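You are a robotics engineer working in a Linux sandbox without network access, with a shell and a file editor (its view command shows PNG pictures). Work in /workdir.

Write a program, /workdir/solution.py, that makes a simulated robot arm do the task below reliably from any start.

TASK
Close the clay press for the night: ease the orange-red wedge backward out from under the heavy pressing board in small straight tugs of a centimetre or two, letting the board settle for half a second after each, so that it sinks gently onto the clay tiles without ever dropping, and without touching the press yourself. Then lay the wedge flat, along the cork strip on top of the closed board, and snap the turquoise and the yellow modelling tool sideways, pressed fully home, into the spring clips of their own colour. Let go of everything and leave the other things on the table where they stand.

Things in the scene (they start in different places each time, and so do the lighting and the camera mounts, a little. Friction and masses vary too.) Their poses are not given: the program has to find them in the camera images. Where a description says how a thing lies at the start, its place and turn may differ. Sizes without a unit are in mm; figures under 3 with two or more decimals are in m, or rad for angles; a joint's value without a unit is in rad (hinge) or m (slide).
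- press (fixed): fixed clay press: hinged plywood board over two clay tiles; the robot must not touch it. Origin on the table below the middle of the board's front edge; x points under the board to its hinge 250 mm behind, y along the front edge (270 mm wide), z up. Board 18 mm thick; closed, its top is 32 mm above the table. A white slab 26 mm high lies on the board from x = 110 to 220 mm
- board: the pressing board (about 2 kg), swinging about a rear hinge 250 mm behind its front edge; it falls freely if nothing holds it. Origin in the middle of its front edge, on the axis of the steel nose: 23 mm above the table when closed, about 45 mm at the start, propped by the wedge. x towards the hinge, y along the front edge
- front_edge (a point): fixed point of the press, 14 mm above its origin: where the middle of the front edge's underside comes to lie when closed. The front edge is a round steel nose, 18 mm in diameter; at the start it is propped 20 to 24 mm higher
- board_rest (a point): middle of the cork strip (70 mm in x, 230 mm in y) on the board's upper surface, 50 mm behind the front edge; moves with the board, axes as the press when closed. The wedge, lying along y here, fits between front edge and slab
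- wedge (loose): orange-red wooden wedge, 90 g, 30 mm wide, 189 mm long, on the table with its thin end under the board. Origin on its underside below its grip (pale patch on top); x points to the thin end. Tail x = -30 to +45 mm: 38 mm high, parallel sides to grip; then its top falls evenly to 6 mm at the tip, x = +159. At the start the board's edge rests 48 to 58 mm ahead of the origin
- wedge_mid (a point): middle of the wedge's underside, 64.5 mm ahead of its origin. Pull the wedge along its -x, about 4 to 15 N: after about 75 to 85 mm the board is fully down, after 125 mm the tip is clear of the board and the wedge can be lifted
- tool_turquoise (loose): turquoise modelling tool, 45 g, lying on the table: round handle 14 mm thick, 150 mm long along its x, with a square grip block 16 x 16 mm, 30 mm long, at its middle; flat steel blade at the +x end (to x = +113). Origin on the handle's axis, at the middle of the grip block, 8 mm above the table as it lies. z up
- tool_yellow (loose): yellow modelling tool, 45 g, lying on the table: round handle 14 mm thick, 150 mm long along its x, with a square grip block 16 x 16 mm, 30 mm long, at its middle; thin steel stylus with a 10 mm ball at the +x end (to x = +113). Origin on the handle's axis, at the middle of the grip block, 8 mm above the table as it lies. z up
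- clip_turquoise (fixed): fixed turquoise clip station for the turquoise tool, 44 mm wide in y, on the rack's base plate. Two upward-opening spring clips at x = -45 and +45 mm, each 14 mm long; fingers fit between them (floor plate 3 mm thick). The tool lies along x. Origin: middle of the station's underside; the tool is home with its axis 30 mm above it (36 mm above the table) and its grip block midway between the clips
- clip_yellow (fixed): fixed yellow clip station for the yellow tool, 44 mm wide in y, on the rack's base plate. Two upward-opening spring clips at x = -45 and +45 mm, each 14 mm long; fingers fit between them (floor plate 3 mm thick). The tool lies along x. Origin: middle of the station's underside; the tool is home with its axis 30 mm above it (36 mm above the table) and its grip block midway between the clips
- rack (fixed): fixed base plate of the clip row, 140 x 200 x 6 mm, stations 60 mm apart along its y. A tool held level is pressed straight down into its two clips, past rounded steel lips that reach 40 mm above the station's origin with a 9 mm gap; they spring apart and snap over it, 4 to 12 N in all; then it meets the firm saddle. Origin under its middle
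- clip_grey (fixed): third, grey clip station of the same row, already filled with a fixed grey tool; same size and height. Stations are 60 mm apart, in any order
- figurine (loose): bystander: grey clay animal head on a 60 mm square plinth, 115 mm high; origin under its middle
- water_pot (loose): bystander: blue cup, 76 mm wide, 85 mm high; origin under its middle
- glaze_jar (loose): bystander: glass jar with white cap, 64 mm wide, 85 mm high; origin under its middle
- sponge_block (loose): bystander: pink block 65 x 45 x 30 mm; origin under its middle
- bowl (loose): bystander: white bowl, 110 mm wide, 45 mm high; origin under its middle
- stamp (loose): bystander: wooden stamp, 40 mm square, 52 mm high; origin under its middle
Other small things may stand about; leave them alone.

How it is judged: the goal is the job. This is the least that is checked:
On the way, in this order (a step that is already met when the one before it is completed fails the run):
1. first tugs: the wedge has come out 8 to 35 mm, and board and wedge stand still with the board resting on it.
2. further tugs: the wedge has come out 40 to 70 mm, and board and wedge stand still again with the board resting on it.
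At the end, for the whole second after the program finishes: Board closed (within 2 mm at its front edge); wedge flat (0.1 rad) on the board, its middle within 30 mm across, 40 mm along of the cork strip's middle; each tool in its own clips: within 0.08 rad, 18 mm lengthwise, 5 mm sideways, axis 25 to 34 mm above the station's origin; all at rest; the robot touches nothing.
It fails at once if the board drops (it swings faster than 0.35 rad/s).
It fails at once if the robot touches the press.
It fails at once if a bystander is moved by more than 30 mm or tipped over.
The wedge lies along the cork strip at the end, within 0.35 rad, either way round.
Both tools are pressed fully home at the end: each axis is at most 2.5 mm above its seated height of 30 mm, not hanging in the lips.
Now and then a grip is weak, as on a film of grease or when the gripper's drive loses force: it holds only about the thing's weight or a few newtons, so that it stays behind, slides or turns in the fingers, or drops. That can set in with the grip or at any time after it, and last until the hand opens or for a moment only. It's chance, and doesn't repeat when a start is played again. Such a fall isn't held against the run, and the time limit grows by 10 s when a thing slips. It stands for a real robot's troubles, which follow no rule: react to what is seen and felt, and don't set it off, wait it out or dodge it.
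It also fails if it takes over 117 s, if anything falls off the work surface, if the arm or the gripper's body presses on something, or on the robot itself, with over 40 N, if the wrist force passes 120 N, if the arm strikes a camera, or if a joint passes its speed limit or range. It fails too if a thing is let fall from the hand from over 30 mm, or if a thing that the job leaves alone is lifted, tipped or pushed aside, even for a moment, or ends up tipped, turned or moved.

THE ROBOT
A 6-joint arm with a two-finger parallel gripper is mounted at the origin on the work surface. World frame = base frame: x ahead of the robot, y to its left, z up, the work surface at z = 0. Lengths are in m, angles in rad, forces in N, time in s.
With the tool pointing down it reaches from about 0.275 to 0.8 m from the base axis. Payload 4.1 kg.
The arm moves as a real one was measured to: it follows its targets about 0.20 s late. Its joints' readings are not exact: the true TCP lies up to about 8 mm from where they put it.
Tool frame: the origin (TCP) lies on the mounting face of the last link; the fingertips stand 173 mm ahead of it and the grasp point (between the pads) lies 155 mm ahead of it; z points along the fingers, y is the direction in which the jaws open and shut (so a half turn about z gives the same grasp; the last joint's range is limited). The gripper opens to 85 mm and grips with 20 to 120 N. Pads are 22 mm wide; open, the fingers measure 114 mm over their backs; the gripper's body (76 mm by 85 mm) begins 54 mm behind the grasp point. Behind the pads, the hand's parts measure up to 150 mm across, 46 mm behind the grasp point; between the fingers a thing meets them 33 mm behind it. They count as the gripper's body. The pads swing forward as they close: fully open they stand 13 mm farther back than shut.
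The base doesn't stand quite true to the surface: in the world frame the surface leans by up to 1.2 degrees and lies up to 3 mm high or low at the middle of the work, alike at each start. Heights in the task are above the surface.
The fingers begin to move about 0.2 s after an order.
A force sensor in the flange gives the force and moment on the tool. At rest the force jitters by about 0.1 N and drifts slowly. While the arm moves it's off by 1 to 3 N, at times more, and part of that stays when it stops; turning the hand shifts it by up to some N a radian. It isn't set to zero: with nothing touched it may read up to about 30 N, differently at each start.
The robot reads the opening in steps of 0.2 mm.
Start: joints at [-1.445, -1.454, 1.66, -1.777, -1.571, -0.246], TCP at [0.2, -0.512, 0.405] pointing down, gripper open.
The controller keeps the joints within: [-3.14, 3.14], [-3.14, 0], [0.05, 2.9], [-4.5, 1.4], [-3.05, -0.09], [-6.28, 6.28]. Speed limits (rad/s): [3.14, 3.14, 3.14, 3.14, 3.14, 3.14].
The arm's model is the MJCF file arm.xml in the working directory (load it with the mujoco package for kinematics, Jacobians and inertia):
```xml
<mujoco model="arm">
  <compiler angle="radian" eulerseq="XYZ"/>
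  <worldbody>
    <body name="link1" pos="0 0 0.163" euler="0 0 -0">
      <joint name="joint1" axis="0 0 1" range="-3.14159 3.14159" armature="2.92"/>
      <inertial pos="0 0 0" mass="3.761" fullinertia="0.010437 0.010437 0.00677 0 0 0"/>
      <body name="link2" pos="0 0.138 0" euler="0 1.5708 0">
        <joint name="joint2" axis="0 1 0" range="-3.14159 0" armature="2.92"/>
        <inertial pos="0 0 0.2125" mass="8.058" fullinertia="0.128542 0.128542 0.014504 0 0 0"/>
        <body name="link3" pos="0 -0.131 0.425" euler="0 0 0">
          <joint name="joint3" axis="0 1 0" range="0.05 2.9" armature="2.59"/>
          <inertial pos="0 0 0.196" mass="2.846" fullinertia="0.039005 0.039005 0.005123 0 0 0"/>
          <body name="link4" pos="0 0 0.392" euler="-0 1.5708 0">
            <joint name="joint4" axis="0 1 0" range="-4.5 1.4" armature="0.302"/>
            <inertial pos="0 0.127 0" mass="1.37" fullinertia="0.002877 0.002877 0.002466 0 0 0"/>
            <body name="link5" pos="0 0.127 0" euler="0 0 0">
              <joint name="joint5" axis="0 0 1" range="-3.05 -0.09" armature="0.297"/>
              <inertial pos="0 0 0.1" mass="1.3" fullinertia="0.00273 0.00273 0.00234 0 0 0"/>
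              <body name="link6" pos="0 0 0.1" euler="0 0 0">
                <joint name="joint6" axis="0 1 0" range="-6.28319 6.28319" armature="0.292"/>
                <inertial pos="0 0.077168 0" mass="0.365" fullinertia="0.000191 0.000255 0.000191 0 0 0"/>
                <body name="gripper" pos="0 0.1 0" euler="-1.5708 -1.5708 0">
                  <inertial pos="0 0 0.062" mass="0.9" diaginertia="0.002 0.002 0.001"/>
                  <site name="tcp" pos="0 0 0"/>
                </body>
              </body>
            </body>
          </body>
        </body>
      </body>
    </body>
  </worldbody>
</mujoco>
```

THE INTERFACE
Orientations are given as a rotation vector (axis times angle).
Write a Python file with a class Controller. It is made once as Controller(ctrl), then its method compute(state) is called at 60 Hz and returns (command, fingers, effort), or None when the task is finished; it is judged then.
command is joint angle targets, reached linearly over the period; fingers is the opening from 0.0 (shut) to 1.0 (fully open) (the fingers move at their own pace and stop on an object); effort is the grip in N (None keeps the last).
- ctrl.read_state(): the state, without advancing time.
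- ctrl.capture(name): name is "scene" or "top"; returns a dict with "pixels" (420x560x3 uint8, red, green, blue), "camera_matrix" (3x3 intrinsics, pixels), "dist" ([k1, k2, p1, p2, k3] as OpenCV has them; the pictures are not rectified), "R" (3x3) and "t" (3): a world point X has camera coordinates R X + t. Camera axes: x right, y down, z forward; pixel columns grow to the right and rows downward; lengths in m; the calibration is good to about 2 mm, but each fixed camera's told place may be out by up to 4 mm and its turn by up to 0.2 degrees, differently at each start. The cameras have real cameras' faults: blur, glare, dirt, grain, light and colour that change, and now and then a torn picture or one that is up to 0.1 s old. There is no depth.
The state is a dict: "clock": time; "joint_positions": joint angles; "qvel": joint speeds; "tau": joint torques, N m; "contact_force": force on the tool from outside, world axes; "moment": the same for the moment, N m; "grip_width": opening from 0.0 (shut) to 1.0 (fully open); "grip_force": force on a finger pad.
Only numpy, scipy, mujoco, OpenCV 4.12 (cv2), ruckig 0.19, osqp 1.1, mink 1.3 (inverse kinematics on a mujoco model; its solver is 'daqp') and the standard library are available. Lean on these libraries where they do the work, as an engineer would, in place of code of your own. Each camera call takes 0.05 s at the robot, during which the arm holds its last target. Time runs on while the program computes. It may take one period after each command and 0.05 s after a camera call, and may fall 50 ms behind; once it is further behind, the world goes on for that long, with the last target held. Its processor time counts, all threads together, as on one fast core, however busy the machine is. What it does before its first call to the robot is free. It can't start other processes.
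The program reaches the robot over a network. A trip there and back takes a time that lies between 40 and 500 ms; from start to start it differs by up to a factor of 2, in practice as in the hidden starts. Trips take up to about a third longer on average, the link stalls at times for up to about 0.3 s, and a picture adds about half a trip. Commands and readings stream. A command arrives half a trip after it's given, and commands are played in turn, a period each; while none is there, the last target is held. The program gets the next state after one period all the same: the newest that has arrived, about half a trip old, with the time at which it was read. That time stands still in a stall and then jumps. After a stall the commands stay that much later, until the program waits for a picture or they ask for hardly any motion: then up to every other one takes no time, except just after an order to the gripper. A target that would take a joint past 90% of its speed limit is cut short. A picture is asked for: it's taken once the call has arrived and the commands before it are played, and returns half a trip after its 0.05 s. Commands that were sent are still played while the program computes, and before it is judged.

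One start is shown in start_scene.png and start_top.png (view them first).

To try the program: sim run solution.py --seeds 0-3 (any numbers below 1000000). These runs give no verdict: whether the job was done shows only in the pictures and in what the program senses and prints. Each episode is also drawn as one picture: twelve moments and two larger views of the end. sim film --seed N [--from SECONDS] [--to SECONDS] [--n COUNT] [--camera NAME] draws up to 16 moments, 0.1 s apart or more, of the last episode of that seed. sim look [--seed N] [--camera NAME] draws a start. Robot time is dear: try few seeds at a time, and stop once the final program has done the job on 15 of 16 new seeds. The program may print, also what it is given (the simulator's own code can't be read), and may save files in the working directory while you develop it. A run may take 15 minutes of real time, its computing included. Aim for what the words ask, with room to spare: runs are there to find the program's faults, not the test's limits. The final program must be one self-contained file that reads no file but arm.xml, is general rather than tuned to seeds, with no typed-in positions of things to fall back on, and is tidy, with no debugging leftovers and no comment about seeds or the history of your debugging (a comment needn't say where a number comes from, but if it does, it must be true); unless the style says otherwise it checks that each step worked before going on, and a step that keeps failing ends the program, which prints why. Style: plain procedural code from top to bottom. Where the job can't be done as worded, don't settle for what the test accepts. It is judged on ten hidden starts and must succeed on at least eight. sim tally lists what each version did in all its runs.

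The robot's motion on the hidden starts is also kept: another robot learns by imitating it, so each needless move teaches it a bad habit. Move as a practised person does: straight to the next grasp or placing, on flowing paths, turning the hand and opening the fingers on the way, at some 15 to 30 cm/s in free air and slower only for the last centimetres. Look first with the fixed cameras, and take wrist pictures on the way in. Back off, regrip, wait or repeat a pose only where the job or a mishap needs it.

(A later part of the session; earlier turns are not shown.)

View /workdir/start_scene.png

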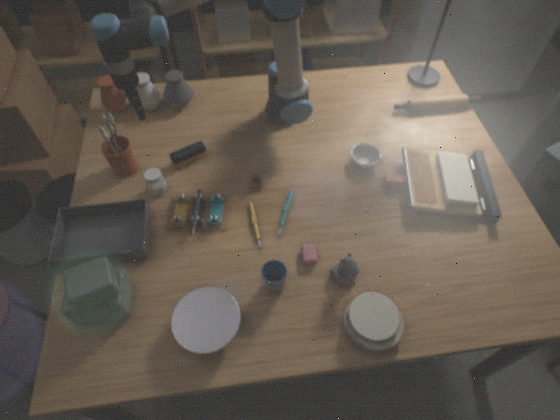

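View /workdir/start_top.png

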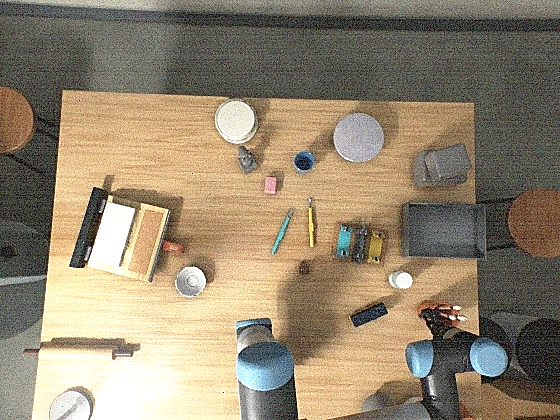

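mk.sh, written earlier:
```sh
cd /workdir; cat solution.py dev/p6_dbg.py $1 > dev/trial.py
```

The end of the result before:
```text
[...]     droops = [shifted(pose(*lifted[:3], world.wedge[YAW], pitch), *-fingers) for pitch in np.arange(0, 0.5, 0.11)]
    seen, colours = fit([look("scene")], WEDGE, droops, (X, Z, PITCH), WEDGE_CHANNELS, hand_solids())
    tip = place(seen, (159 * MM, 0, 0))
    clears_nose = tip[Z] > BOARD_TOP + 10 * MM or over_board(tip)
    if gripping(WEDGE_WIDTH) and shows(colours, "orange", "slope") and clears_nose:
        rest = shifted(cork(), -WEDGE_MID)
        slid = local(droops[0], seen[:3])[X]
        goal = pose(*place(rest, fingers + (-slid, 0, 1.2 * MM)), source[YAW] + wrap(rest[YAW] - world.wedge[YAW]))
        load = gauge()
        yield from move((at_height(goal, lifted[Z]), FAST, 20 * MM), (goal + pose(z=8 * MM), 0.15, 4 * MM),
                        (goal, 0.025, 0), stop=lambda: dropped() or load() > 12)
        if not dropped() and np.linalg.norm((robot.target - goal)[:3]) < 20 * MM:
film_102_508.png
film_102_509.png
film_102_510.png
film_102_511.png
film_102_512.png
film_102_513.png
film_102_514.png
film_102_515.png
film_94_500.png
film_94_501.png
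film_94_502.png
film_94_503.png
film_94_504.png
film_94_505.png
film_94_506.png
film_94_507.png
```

```bash
cd /workdir; sim film --seed 513 --from 15.5 --to 22 --n 12; cat dev/mk.sh; ls dev; cat dev/trace*.py | head -80
```

```text
picture: /workdir/pics/part_4_513.png
cd /workdir; cat solution.py dev/p6_dbg.py $1 > dev/trial.py
diff.py
ds.py
ed.py
faults.json
faults.py
grab.py
mk.sh
p1_head.py
p2_vis.py
p3_move.py
p4_job.py
p4_trial.py
p5_tail.py
p6_dbg.py
plot.py
t1.py
t10.py
t11.py
t12.py
t13.py
t14.py
t15.py
t16.py
t17.py
t18.py
t19.py
t2.py
t20.py
t3.py
t4.py
t5.py
t6.py
t7.py
t8.py
t9.py
touch.py
trial.py
u.py
v1.py
v2.py
vis.py
cat: 'dev/trace*.py': No such file or directory
```

View /workdir/pics/part_4_513.png

```bash
cd /workdir; cat dev/p6_dbg.py; cat dev/t20.py dev/t19.py dev/u.py; ls -t data | head -50
```

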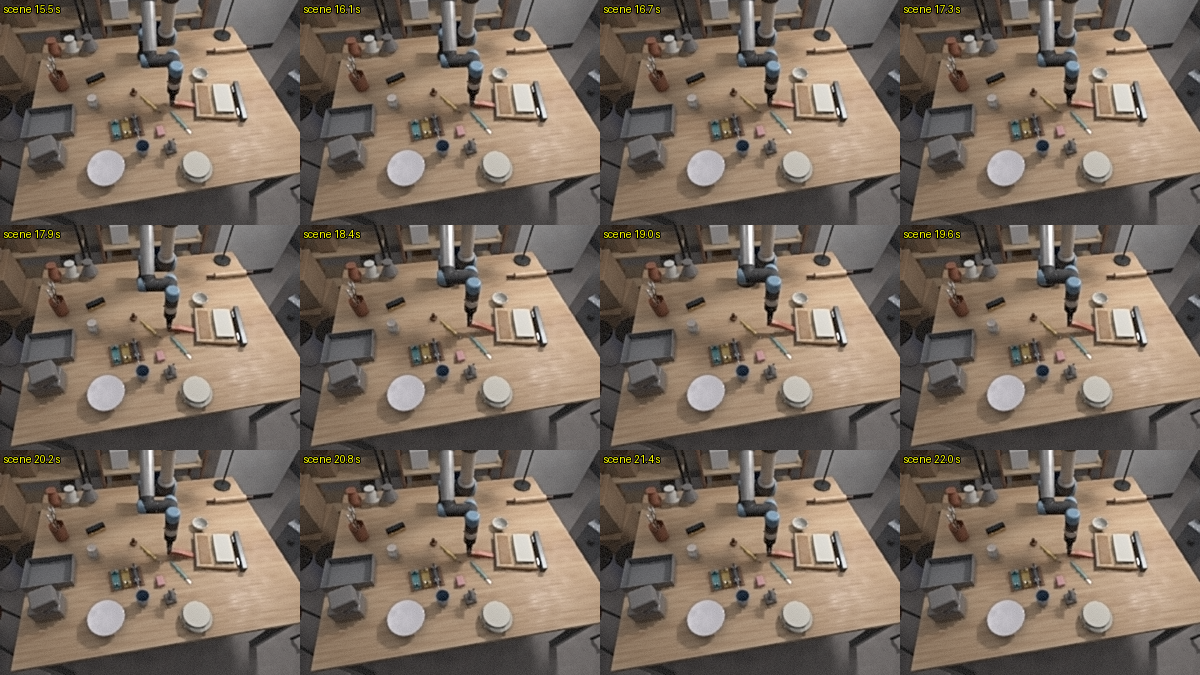

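```text

import pickle,sys
np.set_printoptions(precision=4,suppress=True,linewidth=200)
LOG=[];PICS=[];MARKS=[]
def mark(*a):
    MARKS.append((len(LOG),a)); print('%.2f'%robot.state['clock'],*a)
class Spy:
    def __init__(s,c): s.c=c
    def read_state(s): return s.c.read_state()
    def capture(s,n):
        r=s.c.capture(n); PICS.append((n,r,robot.target.copy(),robot.state['clock'],width())); return r
Base=Controller
class Controller(Base):
    def __init__(s,c): Base.__init__(s,Spy(c))
    def compute(s,st):
        r=Base.compute(s,st)
        LOG.append(np.r_[st['clock'],robot.target[:4],hand()[:4],st['contact_force'],st['moment'],width(),st['grip_force']])
        if r is None:
            f='data/r_%d.pkl'%int(abs(PICS[0][1]['t'][0])*1e7%1e6); print('log',f)
            pickle.dump((np.array(LOG),PICS,MARKS,vars(world)),open(f,'wb'))
        return r

import inspect as _i
def _trace(name,fmt=lambda r:r):
    f=globals()[name]
    if _i.isgeneratorfunction(f):
        def g(*a,**k):
            n=len(LOG); r=yield from f(*a,**k)
            if name=='press_home':
                L=np.array(LOG[n:]); d=L[:,9:15]-L[3,9:15]; Rr=rotation(world.rack); hi=L[:,7]>a[0][2]+.002
                mark(name,r,'lips %.1f'%d[hi,2].max(),'side %.1f'%np.median(np.r_[(d[hi&(L[:,7]<a[0][2]+.012),3:]@Rr)[:,0]/.26,0]),'end F',(d[-1,:3]@Rr).round(1),'M',(d[-1,3:]@Rr).round(2),'dz %.1f'%((hand()[2]-a[0][2])*1e3))
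            else: mark(name,fmt(r))
            return r
    else:
        def g(*a,**k):
            r=f(*a,**k); mark(name,fmt(r)); return r
    globals()[name]=g
def _on():
    global fit
    for n in('press_home','carry_wedge','find_wedge_again','find_tool_again','lies_below'): _trace(n)
    _trace('inspect_grip',lambda r:(np.array(r)*1e3).round(1))
    f0=fit; tugs=[]
    _trace('ease_wedge_out',lambda r:np.round(tugs).astype(int).T.tolist())
    def fit(views,model,guesses,*a,**k):
        r=f0(views,model,guesses,*a,**k); who=sys._getframe(1).f_code.co_name; d=local(guesses[0],r[0][:3])*1e3
        if who=='wedge_lag': tugs.append(d[:2]-(12,0))
        elif who=='carry_wedge' or model is HAND: mark('  fit',who,d.round(1),(r[0]-guesses[0])[3:5].round(3),guesses[0][:2].round(2))
        return r
    #FAULTS
_init=Controller.__init__
def _init2(s,c): _on(); _init(s,c)
Controller.__init__=_init2
from ds import *
import trial
s0=trial.search; sc=[]
def ss(*a,**k): r=s0(*a,**k); sc.append(r[0]); return r
trial.search=ss
def one(k):
    robot.ctrl=SimpleNamespace(capture=lambda n:D[k][n]); r=survey(); v=look('top'); b=plan_pull()
    im=cv2.resize(D[k]['top']['pixels'][130:310,180:360],None,fx=2,fy=2,interpolation=cv2.INTER_CUBIC); f=lambda P:np.int32((project(v,P)-(180,130)+.5)*2)
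    for P,c in((world.low_things,(0,255,0)),(world.tall_things,(255,0,0))):
        for u in f(P): cv2.circle(im,tuple(u.tolist()),0,c,-1)
    for p in lane(b)[::11]: cv2.polylines(im,[cv2.convexHull(f(place(p,box((-30,16),31,(25,25)))))],True,(0,0,255))
    cv2.putText(im,k+' %.1f'%(-b[3]*.159),(5,350),0,.5,(0,0,0))
    print(k,r,round(sc[-1],2),round(-b[3]*.159,1),[int(in_wedge_lane(c,b)) for c in COLOURS],[round(room(t,[box(11,33,0)],world.low_things)*1e3) for t in world.tools.values()],[round(room(t,[box(20,72,0),box(40,45,0)],world.tall_things)*1e3) for t in world.tools.values()],flush=True)
    return im
sheet(Pool(4).map(one,[k for k in D if len(k)>5 and (k[0]=='g' or 'g'+k[1:] not in D)])[-25:],5)
from t3 import *
import trial,glob
f0=fit; last=[]
def ff(*a,**k): r=f0(*a,**k); last.append(r); return r
trial.fit=ff; ims=[]
for f in [9]+[g[7:-4] for g in sorted(glob.glob('data/r_??????.pkl'))]:
    L,P,M=load(f); o=[]
    for p in [p for p in P[2:] if abs(p[2][2]-.125)<1e-4 and p[4]<.02][:2]:
        robot.target=p[2]; robot.state={'grip_width':p[4]/STROKE}; robot.ctrl=SimpleNamespace(capture=lambda n:p[1])
        c=min(COLOURS,key=lambda c:abs(local(world.seats[c],p[2][:3])[1]-.05))
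        r=inspect_grip(c,shifted(pose(*p[2][:3],world.rack[3]),-.004,0,.0055)); o+=[c[0],(np.array(r)*1e3).round(1),(local(shifted(pose(*p[2][:3],world.rack[3]),-.004,0,.0055),f0([view_of(p)],TOOL_END+handle_model(c),[last[-1][0]],(X,Y),TOOL_CHANNELS,hand_solids(),cluttered=True)[0][:3])[0]*1e3).round(1)]
        ims.append(crop(view_of(p),p[1]['pixels'],p[2][:3]+[.03,0,0],[place(last[-1][0],q) for _,q in handle_model(c)[:1]],25,225))
    print(f,*o)
sheet(ims,8)
import pickle,numpy as np,cv2
def proj(c,X):
    X=np.asarray(X,float); p=X@np.array(c['R']).T+c['t']; u=p[...,:2]/p[...,2:]
    r2=(u**2).sum(-1,keepdims=True); u=u*(1+c['dist'][0]*r2); K=np.array(c['camera_matrix'])
    return u*[K[0,0],K[1,1]]+K[:2,2]
def ortho(c,im,cx,cy,z,hx,hy,res):
    xs=np.arange(cx+hx,cx-hx,-res); ys=np.arange(cy+hy,cy-hy,-res)
    X=np.stack(np.broadcast_arrays(xs[:,None],ys[None],z),-1); u=proj(c,X).astype(np.float32)
    return cv2.remap(im.astype(np.float32),u[...,0],u[...,1],cv2.INTER_CUBIC)
def save(n,im): cv2.imwrite(f'/workdir/pics/{n}.png',np.clip(im,0,255).astype(np.uint8)[...,::-1])
r_578539.pkl
r_489147.pkl
r_817953.pkl
r_627855.pkl
r_677648.pkl
r_10.pkl
r_486409.pkl
r_9.pkl
r_679395.pkl
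r_613139.pkl
r_741742.pkl
r_780433.pkl
r_410028.pkl
r_482965.pkl
r_597155.pkl
r_508723.pkl
r_429886.pkl
r_554790.pkl
r_8.pkl
r_7.pkl
r_6.pkl
r_5.pkl
r_922539.pkl
r_702671.pkl
r_4.pkl
r_3.pkl
r_2.pkl
r_1.pkl
g_500836.pkl
g_385187.pkl
g_685691.pkl
g_661882.pkl
g_429886.pkl
g_624152.pkl
g_679395.pkl
g_922539.pkl
g_482965.pkl
g_780433.pkl
g_410028.pkl
g_741742.pkl
g_508723.pkl
g_554790.pkl
g_613139.pkl
g_702671.pkl
r_555189.pkl
r_586193.pkl
r_674038.pkl
r_787388.pkl
r_468234.pkl
s0.pkl
```

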